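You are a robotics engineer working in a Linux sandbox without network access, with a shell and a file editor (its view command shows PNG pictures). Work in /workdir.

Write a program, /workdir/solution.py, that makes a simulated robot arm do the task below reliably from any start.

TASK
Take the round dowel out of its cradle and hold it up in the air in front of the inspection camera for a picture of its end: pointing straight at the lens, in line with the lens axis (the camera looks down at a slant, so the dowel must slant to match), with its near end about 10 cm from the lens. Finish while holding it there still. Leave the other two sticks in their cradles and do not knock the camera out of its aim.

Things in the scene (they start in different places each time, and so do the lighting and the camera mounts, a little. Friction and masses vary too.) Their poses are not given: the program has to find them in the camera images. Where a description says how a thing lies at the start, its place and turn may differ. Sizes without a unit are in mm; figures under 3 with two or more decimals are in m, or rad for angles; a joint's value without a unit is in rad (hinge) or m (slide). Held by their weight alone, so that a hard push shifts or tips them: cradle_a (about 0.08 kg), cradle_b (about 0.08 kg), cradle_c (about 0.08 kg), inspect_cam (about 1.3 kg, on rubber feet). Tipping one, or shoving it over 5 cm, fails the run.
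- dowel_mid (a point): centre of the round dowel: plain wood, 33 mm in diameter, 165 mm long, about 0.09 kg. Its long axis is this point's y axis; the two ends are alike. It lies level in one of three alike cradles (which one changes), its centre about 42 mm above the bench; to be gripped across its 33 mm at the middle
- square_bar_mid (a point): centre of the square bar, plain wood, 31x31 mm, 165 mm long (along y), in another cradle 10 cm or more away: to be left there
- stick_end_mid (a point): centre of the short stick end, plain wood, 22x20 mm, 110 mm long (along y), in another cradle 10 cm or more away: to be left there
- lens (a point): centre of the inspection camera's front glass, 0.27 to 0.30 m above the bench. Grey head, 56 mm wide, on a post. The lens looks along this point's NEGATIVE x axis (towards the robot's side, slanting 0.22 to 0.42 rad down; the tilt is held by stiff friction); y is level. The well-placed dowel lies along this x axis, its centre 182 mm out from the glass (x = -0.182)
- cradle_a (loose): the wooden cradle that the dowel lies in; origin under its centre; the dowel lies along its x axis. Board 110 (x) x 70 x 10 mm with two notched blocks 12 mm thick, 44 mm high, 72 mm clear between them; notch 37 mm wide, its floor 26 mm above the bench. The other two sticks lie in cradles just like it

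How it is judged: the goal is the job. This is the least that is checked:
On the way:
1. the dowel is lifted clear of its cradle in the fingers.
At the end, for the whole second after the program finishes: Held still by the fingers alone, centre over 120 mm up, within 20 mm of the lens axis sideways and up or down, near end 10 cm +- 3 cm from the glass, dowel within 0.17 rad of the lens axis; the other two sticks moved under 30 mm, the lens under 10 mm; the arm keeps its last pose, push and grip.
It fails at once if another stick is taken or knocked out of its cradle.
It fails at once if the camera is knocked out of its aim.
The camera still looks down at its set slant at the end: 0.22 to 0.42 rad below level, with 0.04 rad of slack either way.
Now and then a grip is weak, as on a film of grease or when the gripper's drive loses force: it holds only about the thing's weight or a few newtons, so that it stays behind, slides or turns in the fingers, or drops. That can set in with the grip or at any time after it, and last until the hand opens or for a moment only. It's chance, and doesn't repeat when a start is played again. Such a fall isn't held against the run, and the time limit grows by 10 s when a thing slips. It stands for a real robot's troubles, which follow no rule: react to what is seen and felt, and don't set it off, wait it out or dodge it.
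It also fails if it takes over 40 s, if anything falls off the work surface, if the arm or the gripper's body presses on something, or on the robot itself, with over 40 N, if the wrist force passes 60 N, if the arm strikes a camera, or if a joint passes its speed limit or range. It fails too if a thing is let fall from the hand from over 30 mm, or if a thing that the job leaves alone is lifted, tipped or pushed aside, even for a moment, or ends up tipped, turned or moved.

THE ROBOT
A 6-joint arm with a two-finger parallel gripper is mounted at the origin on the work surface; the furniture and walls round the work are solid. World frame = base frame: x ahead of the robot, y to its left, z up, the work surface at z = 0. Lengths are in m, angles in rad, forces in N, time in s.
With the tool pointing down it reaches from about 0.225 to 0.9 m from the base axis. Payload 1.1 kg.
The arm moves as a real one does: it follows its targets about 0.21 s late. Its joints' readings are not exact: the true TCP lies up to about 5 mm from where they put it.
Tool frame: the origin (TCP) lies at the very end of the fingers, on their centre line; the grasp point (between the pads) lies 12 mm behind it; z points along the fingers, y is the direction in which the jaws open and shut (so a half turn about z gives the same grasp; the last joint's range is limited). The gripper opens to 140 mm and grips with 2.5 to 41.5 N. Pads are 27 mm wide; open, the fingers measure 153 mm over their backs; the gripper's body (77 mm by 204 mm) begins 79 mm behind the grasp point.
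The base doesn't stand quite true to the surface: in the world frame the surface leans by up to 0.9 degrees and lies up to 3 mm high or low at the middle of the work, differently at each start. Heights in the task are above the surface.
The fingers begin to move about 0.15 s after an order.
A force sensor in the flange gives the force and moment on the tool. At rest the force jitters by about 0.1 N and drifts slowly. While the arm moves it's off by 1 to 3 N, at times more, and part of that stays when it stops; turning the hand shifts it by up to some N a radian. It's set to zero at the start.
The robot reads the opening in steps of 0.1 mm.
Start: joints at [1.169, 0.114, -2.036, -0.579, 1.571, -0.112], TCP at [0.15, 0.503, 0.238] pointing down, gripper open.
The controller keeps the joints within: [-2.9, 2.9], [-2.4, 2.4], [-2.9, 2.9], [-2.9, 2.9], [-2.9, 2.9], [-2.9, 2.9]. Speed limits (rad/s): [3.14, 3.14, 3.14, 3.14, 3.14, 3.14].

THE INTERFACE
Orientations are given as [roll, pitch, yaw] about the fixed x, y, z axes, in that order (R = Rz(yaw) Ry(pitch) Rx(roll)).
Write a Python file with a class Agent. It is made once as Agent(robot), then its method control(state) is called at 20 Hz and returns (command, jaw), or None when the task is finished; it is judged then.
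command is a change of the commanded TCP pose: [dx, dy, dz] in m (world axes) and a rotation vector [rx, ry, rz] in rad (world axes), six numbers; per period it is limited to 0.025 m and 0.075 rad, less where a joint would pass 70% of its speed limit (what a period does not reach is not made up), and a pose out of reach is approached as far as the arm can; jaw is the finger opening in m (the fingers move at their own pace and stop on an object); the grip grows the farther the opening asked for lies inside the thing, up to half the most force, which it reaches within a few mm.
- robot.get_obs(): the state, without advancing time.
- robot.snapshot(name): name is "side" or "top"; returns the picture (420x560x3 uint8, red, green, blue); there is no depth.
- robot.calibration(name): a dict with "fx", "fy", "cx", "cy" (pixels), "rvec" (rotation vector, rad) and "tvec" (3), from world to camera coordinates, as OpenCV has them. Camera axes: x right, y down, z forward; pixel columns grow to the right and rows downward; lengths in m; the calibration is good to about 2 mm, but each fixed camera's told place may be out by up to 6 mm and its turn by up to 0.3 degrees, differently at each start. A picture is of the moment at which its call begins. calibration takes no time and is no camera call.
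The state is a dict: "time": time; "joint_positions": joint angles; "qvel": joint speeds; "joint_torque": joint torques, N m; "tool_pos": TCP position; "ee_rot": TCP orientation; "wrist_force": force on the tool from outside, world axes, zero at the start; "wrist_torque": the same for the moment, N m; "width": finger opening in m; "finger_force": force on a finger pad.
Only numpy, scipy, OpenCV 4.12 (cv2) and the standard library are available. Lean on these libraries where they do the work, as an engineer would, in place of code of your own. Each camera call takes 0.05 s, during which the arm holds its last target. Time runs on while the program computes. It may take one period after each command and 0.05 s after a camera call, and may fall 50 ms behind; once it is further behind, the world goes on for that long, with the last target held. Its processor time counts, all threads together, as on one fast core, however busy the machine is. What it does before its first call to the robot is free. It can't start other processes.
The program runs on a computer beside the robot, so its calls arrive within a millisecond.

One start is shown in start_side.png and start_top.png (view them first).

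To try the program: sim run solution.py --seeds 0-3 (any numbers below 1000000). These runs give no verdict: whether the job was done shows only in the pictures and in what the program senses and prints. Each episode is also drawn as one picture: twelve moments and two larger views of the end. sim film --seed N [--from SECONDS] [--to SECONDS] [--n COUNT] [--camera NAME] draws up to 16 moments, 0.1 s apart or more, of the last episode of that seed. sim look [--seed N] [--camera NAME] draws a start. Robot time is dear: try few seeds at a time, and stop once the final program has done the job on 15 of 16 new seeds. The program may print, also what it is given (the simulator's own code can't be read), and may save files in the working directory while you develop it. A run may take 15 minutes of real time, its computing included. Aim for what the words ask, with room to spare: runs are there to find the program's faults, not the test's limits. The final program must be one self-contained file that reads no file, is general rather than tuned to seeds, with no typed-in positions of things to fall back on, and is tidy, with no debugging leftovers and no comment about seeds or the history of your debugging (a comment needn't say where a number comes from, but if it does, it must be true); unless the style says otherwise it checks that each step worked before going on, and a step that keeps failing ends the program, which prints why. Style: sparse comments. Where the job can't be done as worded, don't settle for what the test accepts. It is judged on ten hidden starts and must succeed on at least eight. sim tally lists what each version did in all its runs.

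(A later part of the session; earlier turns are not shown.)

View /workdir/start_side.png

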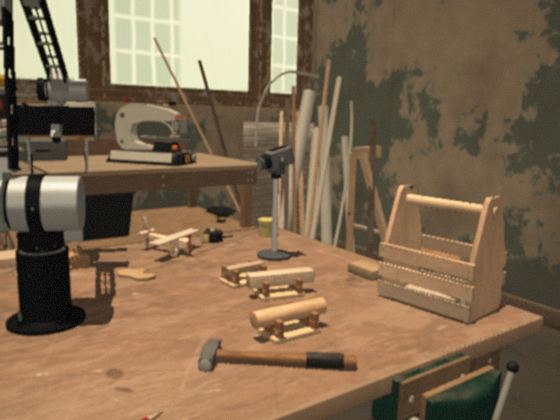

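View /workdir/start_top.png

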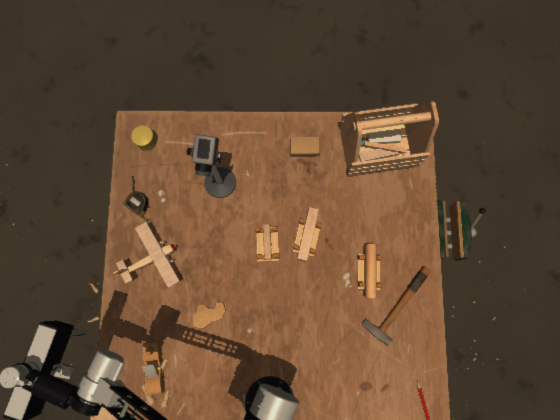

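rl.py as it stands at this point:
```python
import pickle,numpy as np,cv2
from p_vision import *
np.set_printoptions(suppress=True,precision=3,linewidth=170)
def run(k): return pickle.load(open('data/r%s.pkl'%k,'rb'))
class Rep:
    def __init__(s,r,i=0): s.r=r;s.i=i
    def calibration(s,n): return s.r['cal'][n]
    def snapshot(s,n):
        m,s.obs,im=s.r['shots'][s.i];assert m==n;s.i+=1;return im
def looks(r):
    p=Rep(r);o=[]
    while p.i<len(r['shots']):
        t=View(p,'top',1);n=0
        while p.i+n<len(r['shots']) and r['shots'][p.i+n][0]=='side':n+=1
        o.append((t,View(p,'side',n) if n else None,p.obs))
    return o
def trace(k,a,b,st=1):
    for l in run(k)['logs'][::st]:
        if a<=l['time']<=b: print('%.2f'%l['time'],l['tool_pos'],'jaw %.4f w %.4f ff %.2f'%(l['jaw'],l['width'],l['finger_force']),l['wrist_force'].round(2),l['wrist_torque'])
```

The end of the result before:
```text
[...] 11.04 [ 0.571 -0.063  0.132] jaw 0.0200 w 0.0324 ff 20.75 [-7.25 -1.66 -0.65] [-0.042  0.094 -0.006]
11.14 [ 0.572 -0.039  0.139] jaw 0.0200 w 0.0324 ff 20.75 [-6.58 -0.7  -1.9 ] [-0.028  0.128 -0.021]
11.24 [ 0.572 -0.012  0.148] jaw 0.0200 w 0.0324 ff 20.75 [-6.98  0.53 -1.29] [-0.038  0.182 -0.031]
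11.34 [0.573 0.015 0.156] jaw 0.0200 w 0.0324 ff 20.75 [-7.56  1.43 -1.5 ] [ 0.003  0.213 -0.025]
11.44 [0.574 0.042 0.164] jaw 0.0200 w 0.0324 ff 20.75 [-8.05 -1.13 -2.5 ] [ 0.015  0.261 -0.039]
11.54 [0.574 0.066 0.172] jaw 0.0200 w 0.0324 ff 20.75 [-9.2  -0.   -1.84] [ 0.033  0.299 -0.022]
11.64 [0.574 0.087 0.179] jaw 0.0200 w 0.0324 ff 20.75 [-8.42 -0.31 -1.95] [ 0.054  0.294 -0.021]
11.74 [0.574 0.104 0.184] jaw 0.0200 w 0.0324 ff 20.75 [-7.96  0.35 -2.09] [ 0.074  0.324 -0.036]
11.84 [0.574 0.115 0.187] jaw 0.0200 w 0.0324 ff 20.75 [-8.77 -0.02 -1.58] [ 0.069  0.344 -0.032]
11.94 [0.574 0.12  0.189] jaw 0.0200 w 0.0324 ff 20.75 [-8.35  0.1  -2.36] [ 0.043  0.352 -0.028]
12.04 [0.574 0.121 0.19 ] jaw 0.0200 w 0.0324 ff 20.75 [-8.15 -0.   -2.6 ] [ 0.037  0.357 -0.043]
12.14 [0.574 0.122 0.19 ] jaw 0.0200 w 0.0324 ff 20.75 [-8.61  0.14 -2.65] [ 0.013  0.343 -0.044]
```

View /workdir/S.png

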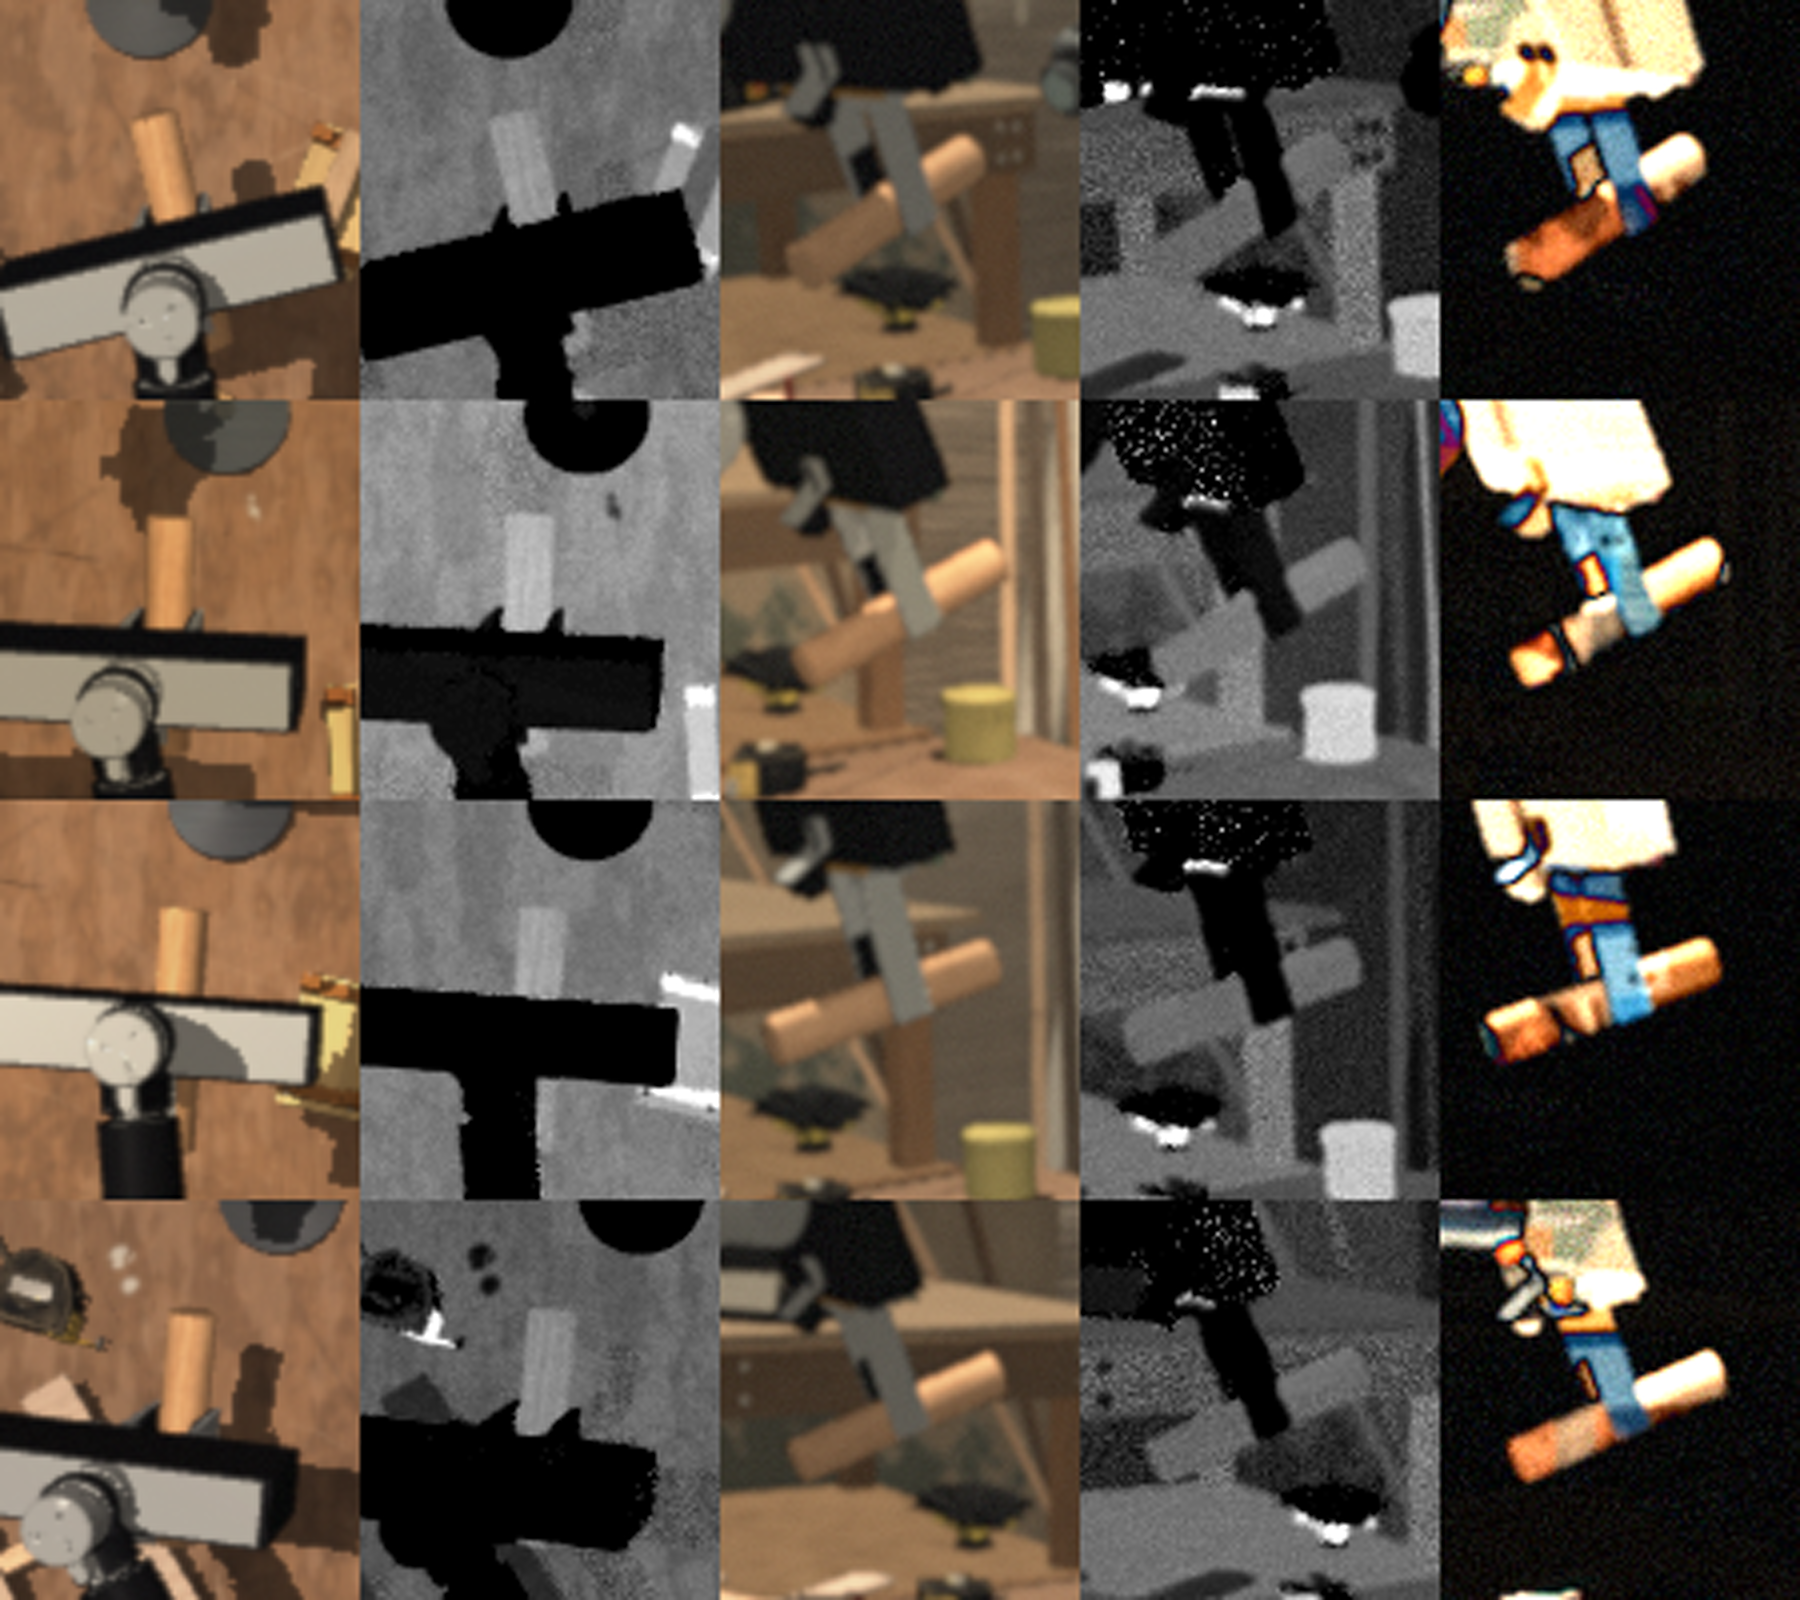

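```bash
cd /workdir; sim tally; cat > p_outline.py <<'E'


def outline(view, centres, axes, inset):
    """Points inset from the dowel's silhouette, in strips: [pose, strip, point, xyz]."""
    sight = centres - view.eye
    across = np.cross(axes, sight)
    across /= np.linalg.norm(across, axis=1, keepdims=True)
    bulge = np.cross(axes, across) * np.sign((axes * sight).sum(1, keepdims=True))
    along = np.linspace(-0.078, 0.078, 40).reshape(8, 5)
    edge = np.full_like(along, DOWEL_D / 2 - inset)
    arc = np.linspace(-0.75, 0.75, 10).reshape(2, 5)
    tip = np.full_like(arc, DOWEL_L / 2 - inset)
    u = np.vstack([along, along, tip, -tip])
    v = np.vstack([edge, -edge, DOWEL_D / 2 * np.sin([*arc, *arc])])
    w = np.vstack([0 * edge, 0 * edge, DOWEL_D / 2 * np.cos(arc), -DOWEL_D / 2 * np.cos(arc)])
    return centres[:, None, None] + sum(k[..., None] * d[:, None, None] for k, d in ((u, axes), (v, across), (w, bulge)))


def edge_strength(view, centres, axes):
    inside, outside = outline(view, centres, axes, 0.003), outline(view, centres, axes, -0.003)
    layers = (view.tint * 8, (view.log[..., 0] - view.log[..., 1]) * 4, view.log[..., 1] * 2)
    steps = [(view.sample(k, inside) - view.sample(k, outside)).mean(2) for k in layers]
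    return np.tanh(np.linalg.norm(steps, axis=0)).mean(1)


def contrast(view, layer, centres, axes, inset):
    inside, outside = outline(view, centres, axes, inset), outline(view, centres, axes, -inset)
    return (view.sample(layer, inside) - view.sample(layer, outside)).mean((1, 2))


def maximise(score, start, spans, rounds=8, count=140):
    """Cross-entropy search; score takes a batch of candidates."""
    rng = np.random.default_rng(0)
    mean, cov = np.array(start, float), np.diag(np.square(spans))
    for _ in range(rounds):
        batch = rng.multivariate_normal(mean, cov, count)
        best = batch[np.argsort(score(batch))[-count // 7:]]
        cov = 0.25 * cov + 0.75 * np.cov(best.T)
        mean = best.mean(0)
    return mean


def heading(yaw, slant):
    return np.stack([np.cos(yaw) * np.cos(slant), np.sin(yaw) * np.cos(slant), np.sin(slant) + 0 * yaw], -1)


class Scene:
    """The scene as the top camera places it; the side view is shifted to agree."""

    def __init__(self, robot, head):
        self.robot = robot
        self.top, self.side = View(robot, "top", 2), View(robot, "side", 4)
        pose, _ = head.locate(self.top, self.side)
        self.pose = pose
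        self.gap = pose[5] * self.side.R[0]
        self.lens_frame = aim(pose[3], pose[4])
        self.lens = pose[:3] + GLASS_X * self.lens_frame[:, 0]
        cradles = find_cradles(self.top)
        centre, yaw, self.tint, _ = cradles[0]
        centre = self.top.slide(centre, CRADLED_Z)
        fit = maximise(lambda p: edge_strength(self.top, np.c_[p[:, :2], np.full(len(p), CRADLED_Z)], heading(p[:, 2], 0)),
                       [*centre[:2], yaw], [0.004, 0.004, 0.06])
        self.dowel = np.r_[fit[:2], CRADLED_Z], fit[2]
        bench = plane(0)[80:170, 130:300]
        self.side_tint = self.tint + np.median(self.side.sample(self.side.tint, bench) - self.top.sample(self.top.tint, bench))

    def look(self):
        """Both views, each with a map of what is dowel-coloured and wasn't there at first."""
        views = []
        for name, first, frames, tint, spread in (("top", self.top, 1, self.tint, 0.04), ("side", self.side, 2, self.side_tint, 0.09)):
            view = View(self.robot, name, frames)
            change = np.linalg.norm(cv2.GaussianBlur(view.img - first.img, (0, 0), 0.6), axis=2)
            like = np.exp(-((cv2.GaussianBlur(view.tint, (0, 0), 0.6) - tint) / spread) ** 2)
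            views.append((view, like * np.clip((change - 4) / 12, 0, 1)))
        return views

    def held(self, expected, yaw, slant):
        """Centre and slant of the dowel in the fingers, and how well it shows."""
        (top, top_map), (side, side_map) = self.look()
        self.dbg = top, top_map, side, side_map

        def scores(p, inset, blur):
            axes = heading(np.full(len(p), yaw), p[:, 3])
            return (contrast(top, blur[0], p[:, :3], axes, inset), contrast(side, blur[1], p[:, :3] + self.gap, axes, inset))
        fit = np.r_[expected, slant]
        for sigma, inset, spans in ((2.5, 0.008, [0.02, 0.01, 0.012, 0.3]), (0.7, 0.003, [0.004, 0.003, 0.003, 0.04])):
            maps = [cv2.GaussianBlur(k, (0, 0), sigma) for k in (top_map, side_map)]
            fit = maximise(lambda p: sum(scores(p, inset, maps)), fit, spans)
        return fit[:3], fit[3], np.ravel(scores(fit[None], 0.005, maps))
E
cat > th.py <<'E'
import time,sys
from rl import *
exec(open('p_outline.py').read())
class R2:
    def __init__(s,r): s.r=r;s.k=0;s.set(0)
    def set(s,j):
        idx=[i for i,x in enumerate(s.r['shots']) if x[0]=='top']+[len(s.r['shots'])];s.cur=s.r['shots'][idx[j]:idx[j+1]];s.obs=s.cur[0][1]
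    def calibration(s,n): return s.r['cal'][n]
    def snapshot(s,n): s.k+=1;c=[x[2] for x in s.cur if x[0]==n];return c[s.k%len(c)]
hm=HeadModel();rows=[]
for k in ('1.3842','1.3972','1.4090','1.3998'):
    r=R2(run(k));sc=Scene(r,hm);r.set(2);o=r.obs;R=Rotation.from_euler('xyz',o['ee_rot']).as_matrix()
    e=o['tool_pos']-.015*R[:,2];yaw=sc.pose[3]
    print(k,sc.tint,sc.side_tint,sc.pose)
    for de,ds in ((0,0),(0,0),(0,0),(.02,.4),(-.02,-.4)):
        t=time.time();c,s,q=sc.held(e+de*np.array([1,.3,-.5]),yaw,sc.pose[4]+ds);print('  ',(c-e)@sc.lens_frame*1000,round(s-sc.pose[4],3),q,round(time.time()-t,2))
    top,tm,side,sm=sc.dbg;row=[]
    for v,m,g in((top,tm,0),(side,sm,sc.gap)):
        u=v.project(e).astype(int)-45;sl=np.s_[u[1]:u[1]+90,u[0]:u[0]+90]
        for im in (v.img[sl],np.dstack([m[sl]*255]*3)):
            im=cv2.resize(im.astype('u1'),None,fx=5,fy=5,interpolation=cv2.INTER_CUBIC)
            for p in v.project(outline(v,(c+g)[None],heading(np.array([yaw]),s),0)).reshape(-1,2): cv2.circle(im,tuple(np.round((p-u+.5)*5).astype(int)),1,(0,255,0),-1)
            row.append(im)
    print('  side tint',np.median(side.sample(side.tint,outline(side,(c+sc.gap)[None],heading(np.array([yaw]),s),.01))))
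    rows.append(np.hstack(row))
cv2.imwrite('S.png',np.vstack(rows)[...,::-1])
E
OPENBLAS_NUM_THREADS=1 python3 th.py
```

View /workdir/S.png

```text
version 1, grab.py: 2 runs, on seeds 0-1; peak wrist force 0 N, highest fall 0 mm, largest shift of a thing to be left alone 0 mm
version 2, grab.py: 10 runs, on seeds 2-11; peak wrist force 0 N, highest fall 0 mm, largest shift of a thing to be left alone 0 mm
version 3, dbg.py: 4 runs, on seeds 0-3; peak wrist force 2 N, highest fall 0 mm, largest shift of a thing to be left alone 8 mm
The program as it stands hasn't run.
1.3842 0.42066878 0.36439633 [ 0.68   0.178  0.3    0.245  0.347 -0.005]
   [-1.866  1.9   -3.908] 0.016 [0.427 0.608] 0.11
   [-1.866  1.9   -3.908] 0.016 [0.427 0.608] 0.11
   [-1.866  1.9   -3.908] 0.016 [0.427 0.608] 0.11
   [-1.941  1.877 -3.914] 0.016 [0.426 0.608] 0.11
   [-1.927  1.864 -3.895] 0.017 [0.426 0.608] 0.11
  side tint 0.32660294
1.3972 0.48572856 0.39632836 [ 0.79   0.109  0.293 -0.062  0.386  0.012]
   [-6.918  9.494 -2.798] -0.001 [0.424 0.661] 0.11
   [-6.918  9.494 -2.798] -0.001 [0.424 0.661] 0.11
   [-6.918  9.494 -2.798] -0.001 [0.424 0.661] 0.11
   [-6.929  9.499 -2.818] -0.001 [0.424 0.661] 0.11
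   [-6.947  9.488 -2.805] -0.001 [0.424 0.662] 0.11
  side tint 0.36782706
1.4090 0.4427197 0.3661428 [ 0.741  0.047  0.307 -0.098  0.24  -0.007]
   [-0.942  4.905  3.776] 0.001 [0.401 0.648] 0.11
   [-0.942  4.905  3.776] 0.001 [0.401 0.648] 0.11
   [-0.942  4.905  3.776] 0.001 [0.401 0.648] 0.11
   [-0.892  4.906  3.77 ] 0.001 [0.401 0.648] 0.1
   [-0.896  4.926  3.771] 0.001 [0.401 0.648] 0.1
  side tint 0.33702403
1.3998 0.39602792 0.35996252 [ 0.691  0.226  0.296 -0.138  0.37  -0.001]
   [ 0.021 -1.101 -7.5  ] 0.053 [0.37  0.631] 0.11
   [ 0.021 -1.101 -7.5  ] 0.053 [0.37  0.631] 0.11
   [ 0.021 -1.101 -7.5  ] 0.053 [0.37  0.631] 0.11
   [-0.005 -1.168 -7.432] 0.054 [0.37 0.63] 0.11
   [ 0.03  -1.165 -7.451] 0.053 [0.369 0.631] 0.11
  side tint 0.3284101
```

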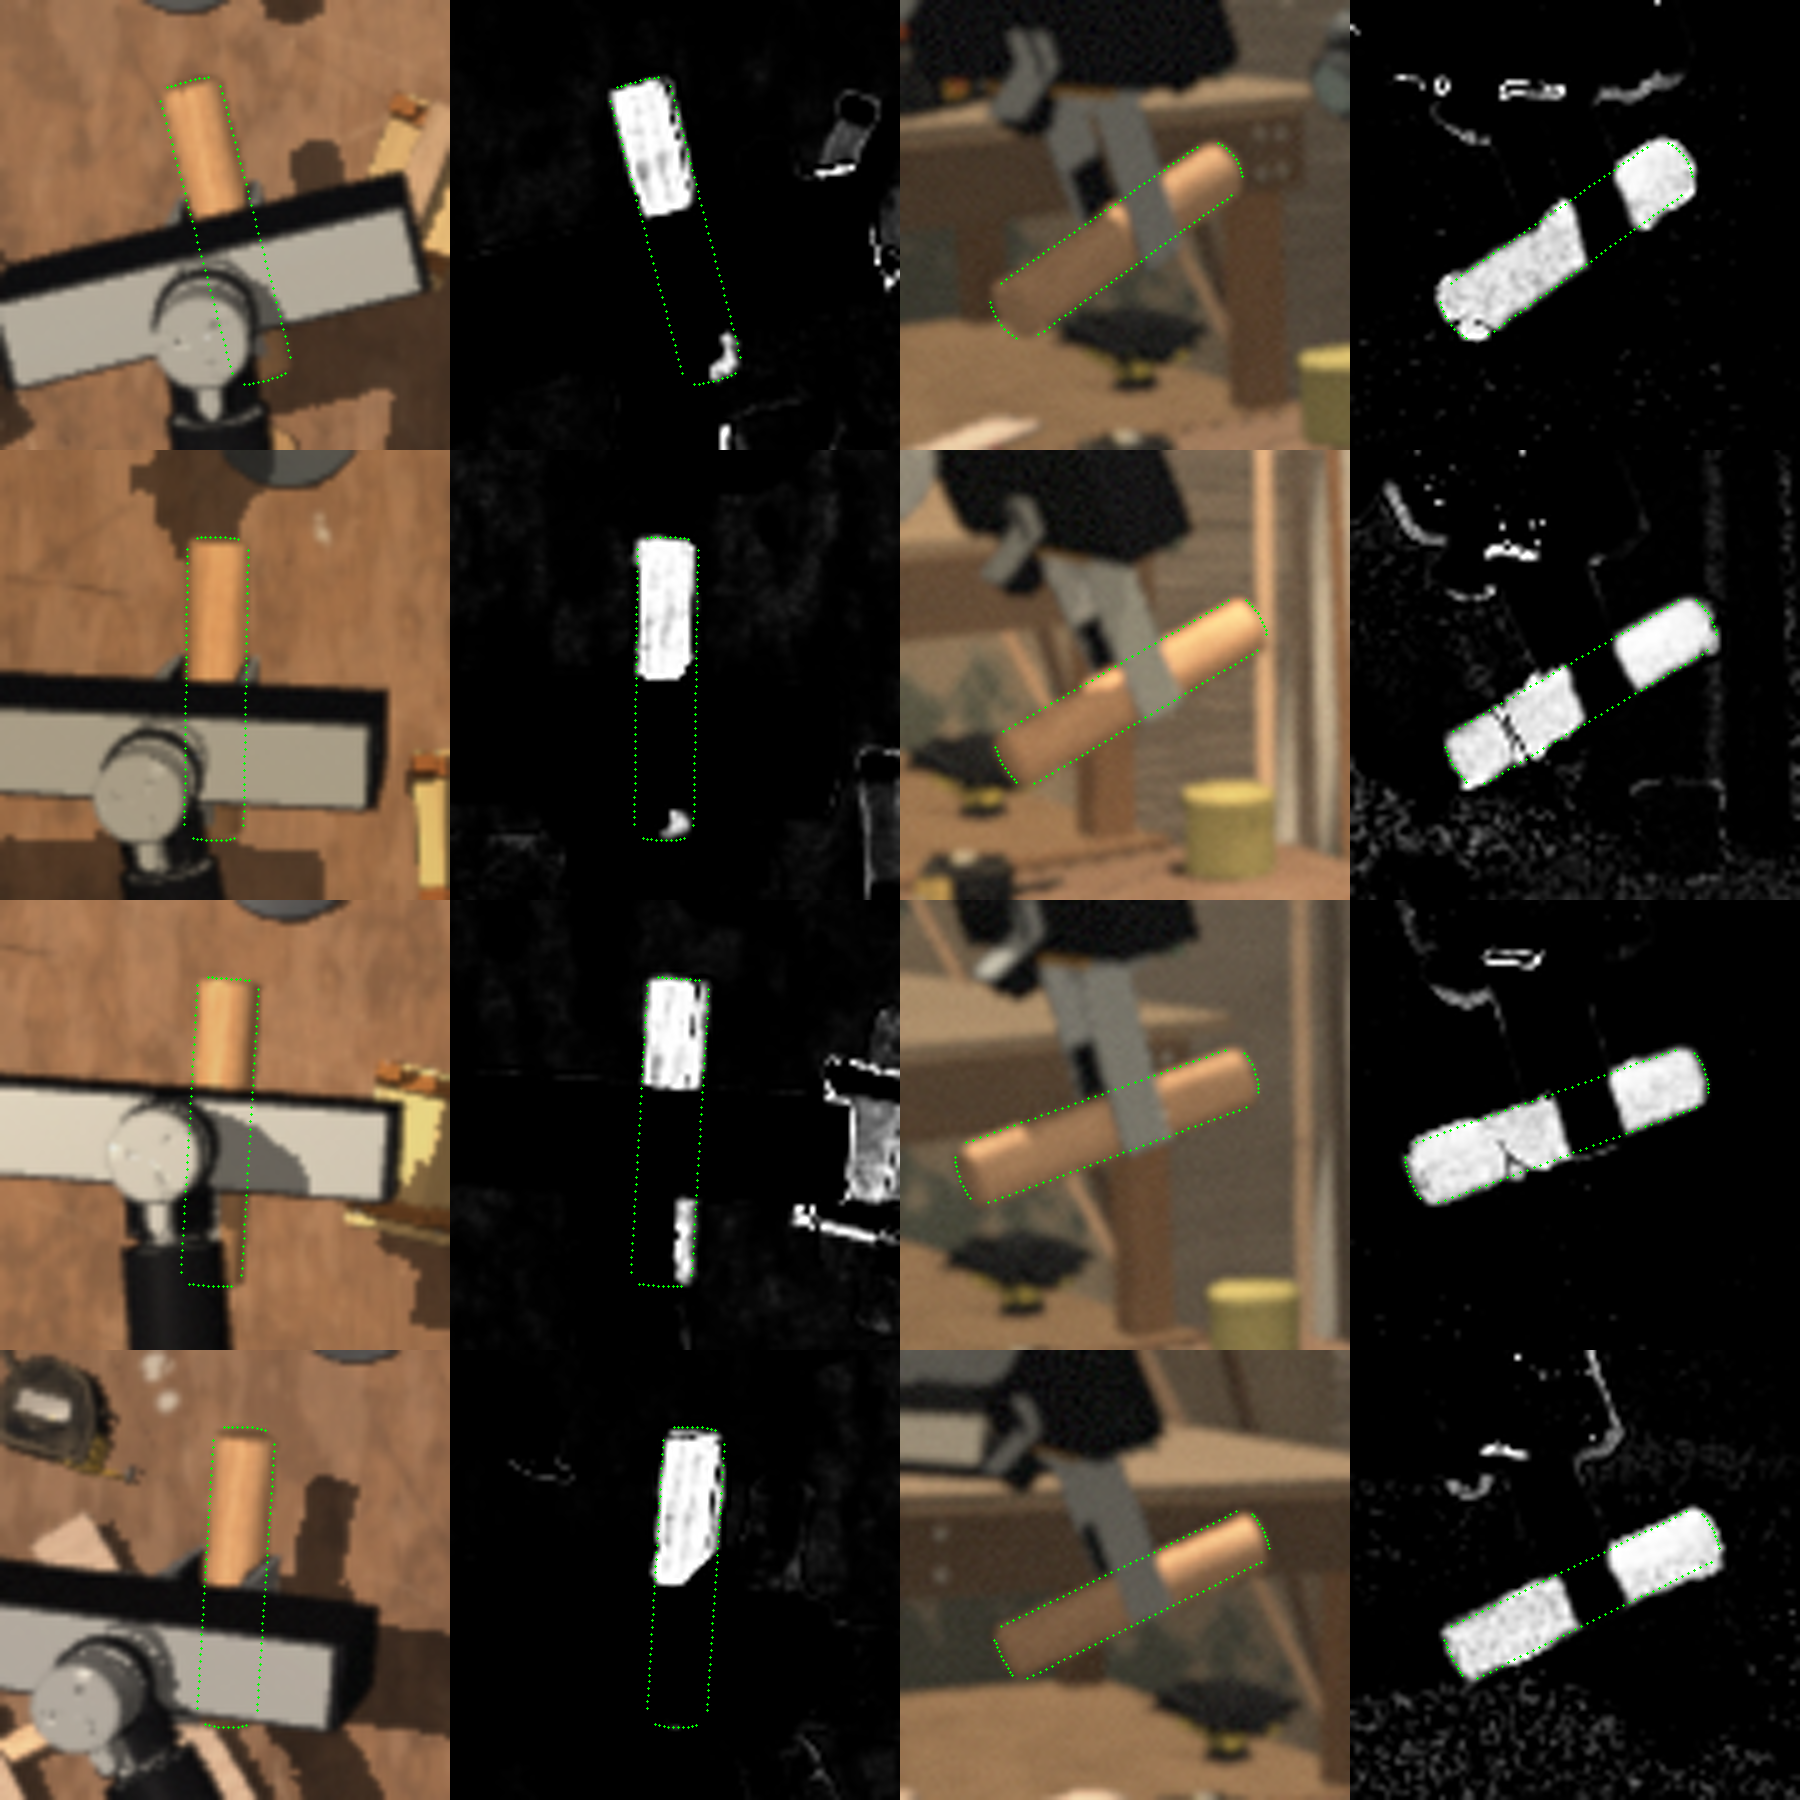

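```bash
cd /workdir; python3 - <<'E'
from rl import *
trace('1.3998',7.4,14,2)
for k in ('1.3842','1.4090'):
    print(k);L=run(k)['logs'];i=[j for j,l in enumerate(L) if l['finger_force']>0][0];trace(k,L[i-3]['time'],L[i+12]['time'])
E
```

```text
7.43 [ 0.452 -0.074  0.028] jaw 0.0444 w 0.0498 ff 0.00 [ 0.5  -0.91  0.34] [-0.011 -0.015 -0.011]
7.53 [ 0.452 -0.074  0.028] jaw 0.0420 w 0.0474 ff 0.00 [ 0.41 -1.05  0.32] [-0.007 -0.015 -0.004]
7.63 [ 0.452 -0.074  0.028] jaw 0.0396 w 0.0451 ff 0.00 [ 0.67 -1.07  0.3 ] [-0.034 -0.013 -0.016]
7.73 [ 0.452 -0.074  0.028] jaw 0.0372 w 0.0426 ff 0.00 [ 0.51 -1.17  0.47] [-0.015 -0.013 -0.012]
7.83 [ 0.452 -0.074  0.028] jaw 0.0348 w 0.0402 ff 0.09 [ 0.39 -1.02  0.37] [ 0.009 -0.002 -0.027]
7.93 [ 0.452 -0.074  0.028] jaw 0.0324 w 0.0379 ff 0.08 [ 0.5  -1.07  0.7 ] [ 0.008 -0.    -0.002]
8.03 [ 0.452 -0.074  0.028] jaw 0.0300 w 0.0354 ff 0.19 [ 0.31 -1.03  0.42] [ 0.022  0.01  -0.004]
8.13 [ 0.451 -0.074  0.028] jaw 0.0200 w 0.0331 ff 0.32 [ 0.11 -0.92  0.44] [ 0.086  0.041 -0.025]
8.23 [ 0.451 -0.074  0.028] jaw 0.0200 w 0.0325 ff 20.70 [ 0.55 -1.27  0.11] [-0.025 -0.02  -0.003]
8.33 [ 0.451 -0.074  0.028] jaw 0.0200 w 0.0325 ff 20.70 [ 0.67 -1.33  0.06] [-0.044 -0.013  0.005]
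8.43 [ 0.451 -0.074  0.028] jaw 0.0200 w 0.0325 ff 20.70 [ 0.54 -1.32  0.17] [-0.022 -0.011 -0.016]
8.53 [ 0.451 -0.074  0.028] jaw 0.0200 w 0.0325 ff 20.70 [ 0.57 -1.35  0.18] [-0.028 -0.018 -0.001]
8.63 [ 0.451 -0.074  0.028] jaw 0.0200 w 0.0325 ff 20.70 [ 0.48 -1.17 -0.17] [-0.04  -0.023  0.012]
8.73 [ 0.451 -0.074  0.028] jaw 0.0200 w 0.0325 ff 20.70 [ 0.44 -1.2  -1.23] [-0.01   0.003  0.003]
8.83 [ 0.451 -0.073  0.029] jaw 0.0200 w 0.0325 ff 20.70 [ 0.25 -1.16 -1.81] [-0.027 -0.021 -0.02 ]
8.93 [ 0.45  -0.073  0.035] jaw 0.0200 w 0.0325 ff 20.70 [ 0.85 -1.57 -2.44] [-0.021  0.013 -0.007]
9.03 [ 0.45  -0.073  0.045] jaw 0.0200 w 0.0325 ff 20.70 [ 0.95 -0.69 -2.54] [-0.009  0.002 -0.011]
9.13 [ 0.451 -0.074  0.057] jaw 0.0200 w 0.0325 ff 20.70 [ 0.53 -1.73 -2.66] [-0.045 -0.006 -0.021]
9.23 [ 0.451 -0.074  0.07 ] jaw 0.0200 w 0.0325 ff 20.70 [ 0.63 -1.18 -2.08] [-0.016  0.006 -0.024]
9.33 [ 0.451 -0.074  0.084] jaw 0.0200 w 0.0325 ff 20.70 [-0.13 -2.18 -2.05] [-0.027 -0.005 -0.036]
9.43 [ 0.451 -0.074  0.095] jaw 0.0200 w 0.0325 ff 20.70 [-0.33 -1.18 -1.35] [-0.015 -0.009 -0.006]
9.53 [ 0.451 -0.074  0.104] jaw 0.0200 w 0.0325 ff 20.70 [ 0.37 -1.53 -0.68] [-0.035 -0.019 -0.014]
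9.63 [ 0.452 -0.074  0.109] jaw 0.0200 w 0.0325 ff 20.70 [ 0.32 -1.3  -1.51] [-0.022 -0.006 -0.017]
9.73 [ 0.451 -0.074  0.111] jaw 0.0200 w 0.0325 ff 20.70 [ 0.61 -1.69 -1.59] [-0.015 -0.023 -0.021]
9.83 [ 0.451 -0.074  0.112] jaw 0.0200 w 0.0325 ff 20.70 [ 0.48 -1.59 -1.87] [-0.023  0.003 -0.002]
9.93 [ 0.451 -0.074  0.112] jaw 0.0200 w 0.0325 ff 20.70 [ 0.32 -1.76 -1.55] [-0.027 -0.008 -0.033]
10.23 [ 0.451 -0.074  0.112] jaw 0.0200 w 0.0325 ff 20.70 [ 0.45 -1.72 -1.85] [-0.019  0.    -0.019]
10.33 [ 0.452 -0.073  0.113] jaw 0.0200 w 0.0325 ff 20.70 [ 0.11 -2.35 -2.02] [-0.081 -0.004 -0.016]
10.43 [ 0.453 -0.069  0.115] jaw 0.0200 w 0.0325 ff 20.70 [-0.7  -2.33 -2.14] [-0.057 -0.005 -0.02 ]
10.53 [ 0.453 -0.059  0.117] jaw 0.0200 w 0.0325 ff 20.70 [ 0.64 -1.95 -1.64] [-0.061 -0.004 -0.025]
10.63 [ 0.454 -0.046  0.12 ] jaw 0.0200 w 0.0325 ff 20.70 [-0.15 -2.78 -2.63] [-0.073  0.023 -0.032]
10.73 [ 0.456 -0.028  0.125] jaw 0.0200 w 0.0325 ff 20.70 [ 1.5  -2.18 -2.62] [-0.057  0.016 -0.028]
10.83 [ 0.458 -0.007  0.13 ] jaw 0.0200 w 0.0325 ff 20.70 [-0.53 -1.39 -1.64] [-0.053  0.053 -0.011]
10.93 [0.459 0.017 0.136] jaw 0.0200 w 0.0325 ff 20.70 [ 0.57 -2.63 -0.93] [-0.044  0.08  -0.041]
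11.03 [0.461 0.043 0.143] jaw 0.0200 w 0.0325 ff 20.70 [-0.21 -2.4  -1.69] [-0.033  0.114 -0.026]
11.13 [0.463 0.07  0.149] jaw 0.0200 w 0.0325 ff 20.70 [ 0.94 -2.25 -1.81] [-0.043  0.1   -0.013]
11.23 [0.464 0.097 0.155] jaw 0.0200 w 0.0325 ff 20.70 [-0.35 -1.91 -0.78] [-0.04  0.18 -0.02]
11.33 [0.466 0.125 0.163] jaw 0.0200 w 0.0325 ff 20.70 [-0.34 -2.   -1.03] [-0.017  0.212 -0.027]
11.43 [0.468 0.151 0.17 ] jaw 0.0200 w 0.0325 ff 20.70 [ 0.11 -2.02 -0.98] [-0.02   0.221 -0.028]
11.53 [0.47  0.176 0.176] jaw 0.0200 w 0.0325 ff 20.70 [-0.66 -1.67 -0.89] [ 0.014  0.248 -0.015]
11.63 [0.471 0.199 0.182] jaw 0.0200 w 0.0325 ff 20.70 [ 0.13 -3.24 -0.75] [ 0.02   0.274 -0.025]
11.73 [0.473 0.219 0.187] jaw 0.0200 w 0.0325 ff 20.70 [ 0.61 -1.96 -1.98] [ 0.015  0.291 -0.009]
11.83 [0.474 0.234 0.191] jaw 0.0200 w 0.0325 ff 20.70 [ 0.1  -2.05 -1.75] [ 0.058  0.304 -0.007]
11.93 [0.474 0.246 0.194] jaw 0.0200 w 0.0325 ff 20.70 [ 1.25 -1.63 -0.75] [ 0.051  0.311 -0.015]
12.03 [0.475 0.252 0.195] jaw 0.0200 w 0.0325 ff 20.70 [-0.08 -2.37 -1.36] [ 0.036  0.323 -0.039]
12.13 [0.475 0.254 0.196] jaw 0.0200 w 0.0325 ff 20.70 [ 0.43 -2.41 -1.31] [ 0.01   0.339 -0.025]
12.23 [0.475 0.255 0.196] jaw 0.0200 w 0.0325 ff 20.70 [-0.03 -3.02 -1.1 ] [ 0.041  0.33  -0.033]
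12.33 [0.475 0.255 0.196] jaw 0.0200 w 0.0325 ff 20.70 [ 0.3  -2.94 -1.3 ] [ 0.018  0.305 -0.021]
1.3842
8.07 [ 0.478 -0.161  0.028] jaw 0.0408 w 0.0462 ff 0.00 [ 6.97 -9.84  0.  ] [-0.335 -0.245 -0.122]
8.12 [ 0.478 -0.161  0.028] jaw 0.0396 w 0.0451 ff 0.00 [ 6.77 -9.94 -0.02] [-0.345 -0.223 -0.093]
8.18 [ 0.478 -0.161  0.028] jaw 0.0384 w 0.0438 ff 0.00 [ 6.92 -9.89  0.04] [-0.336 -0.241 -0.108]
8.22 [ 0.478 -0.161  0.028] jaw 0.0372 w 0.0426 ff 0.08 [  6.66 -10.36   0.39] [-0.38  -0.222 -0.108]
8.28 [ 0.478 -0.161  0.028] jaw 0.0360 w 0.0415 ff 0.15 [  6.65 -10.35   0.13] [-0.417 -0.208 -0.123]
8.32 [ 0.478 -0.161  0.028] jaw 0.0348 w 0.0402 ff 0.14 [  6.55 -10.72   0.3 ] [-0.423 -0.211 -0.103]
8.38 [ 0.478 -0.161  0.028] jaw 0.0336 w 0.0390 ff 0.14 [  6.64 -10.52   0.  ] [-0.415 -0.198 -0.098]
8.43 [ 0.478 -0.161  0.028] jaw 0.0324 w 0.0379 ff 0.24 [  6.54 -10.6    0.11] [-0.441 -0.2   -0.084]
8.47 [ 0.478 -0.161  0.028] jaw 0.0312 w 0.0367 ff 0.30 [  6.47 -10.86   0.36] [-0.49  -0.191 -0.114]
8.53 [ 0.478 -0.161  0.028] jaw 0.0300 w 0.0354 ff 0.31 [  6.37 -10.76   0.23] [-0.488 -0.192 -0.112]
8.57 [ 0.478 -0.161  0.028] jaw 0.0200 w 0.0343 ff 0.31 [  6.52 -10.82   0.21] [-0.494 -0.202 -0.112]
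8.62 [ 0.478 -0.161  0.028] jaw 0.0200 w 0.0331 ff 0.31 [  6.55 -10.99   0.13] [-0.491 -0.191 -0.112]
8.68 [ 0.478 -0.161  0.028] jaw 0.0200 w 0.0324 ff 20.75 [  6.62 -10.43   0.3 ] [-0.399 -0.211 -0.113]
8.72 [ 0.478 -0.161  0.028] jaw 0.0200 w 0.0324 ff 20.75 [  6.78 -10.35   0.33] [-0.403 -0.212 -0.11 ]
8.78 [ 0.478 -0.161  0.028] jaw 0.0200 w 0.0324 ff 20.75 [  6.97 -10.43   0.28] [-0.396 -0.242 -0.121]
8.82 [ 0.478 -0.161  0.028] jaw 0.0200 w 0.0324 ff 20.75 [  6.65 -10.4    0.36] [-0.407 -0.228 -0.109]
1.4090
7.28 [ 0.537 -0.032  0.028] jaw 0.0456 w 0.0510 ff 0.00 [-2.64 -1.34  0.45] [ 0.001 -0.032 -0.033]
7.33 [ 0.537 -0.032  0.028] jaw 0.0444 w 0.0498 ff 0.00 [-2.67 -1.26  0.18] [-0.003 -0.028 -0.029]
7.38 [ 0.537 -0.032  0.028] jaw 0.0432 w 0.0487 ff 0.00 [-2.72 -1.25  0.09] [-0.011 -0.032 -0.024]
7.42 [ 0.537 -0.032  0.028] jaw 0.0420 w 0.0474 ff 0.14 [-2.83 -1.52  0.52] [-0.068 -0.02  -0.038]
7.47 [ 0.537 -0.033  0.028] jaw 0.0408 w 0.0462 ff 0.14 [-3.05 -1.61  0.51] [-0.055 -0.009 -0.046]
7.53 [ 0.537 -0.033  0.028] jaw 0.0396 w 0.0451 ff 0.15 [-2.74 -1.51  0.57] [-0.073 -0.014 -0.036]
7.58 [ 0.537 -0.033  0.028] jaw 0.0384 w 0.0438 ff 0.15 [-2.86 -1.55  0.33] [-0.082 -0.02  -0.032]
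7.62 [ 0.537 -0.033  0.028] jaw 0.0372 w 0.0426 ff 0.26 [-3.12 -1.7   0.09] [-0.121 -0.008 -0.049]
7.67 [ 0.537 -0.033  0.028] jaw 0.0360 w 0.0415 ff 0.29 [-3.   -2.    0.15] [-0.137 -0.005 -0.026]
7.72 [ 0.537 -0.033  0.028] jaw 0.0348 w 0.0403 ff 0.30 [-3.01 -1.97  0.07] [-0.114  0.006 -0.029]
7.78 [ 0.537 -0.033  0.028] jaw 0.0336 w 0.0390 ff 0.31 [-2.99 -1.69  0.12] [-0.135  0.006 -0.03 ]
7.83 [ 0.537 -0.033  0.028] jaw 0.0324 w 0.0379 ff 0.31 [-3.19 -1.84  0.15] [-0.132  0.017 -0.038]
7.88 [ 0.537 -0.033  0.028] jaw 0.0312 w 0.0367 ff 0.32 [-3.17 -2.03  0.16] [-0.147  0.008 -0.029]
7.92 [ 0.537 -0.033  0.028] jaw 0.0300 w 0.0354 ff 0.32 [-3.13 -1.91  0.17] [-0.13   0.018 -0.026]
7.97 [ 0.537 -0.033  0.028] jaw 0.0200 w 0.0343 ff 0.32 [-3.08 -2.08  0.47] [-0.15   0.006 -0.04 ]
8.03 [ 0.537 -0.033  0.028] jaw 0.0200 w 0.0331 ff 0.32 [-3.   -2.05  0.47] [-0.139  0.009 -0.031]
```

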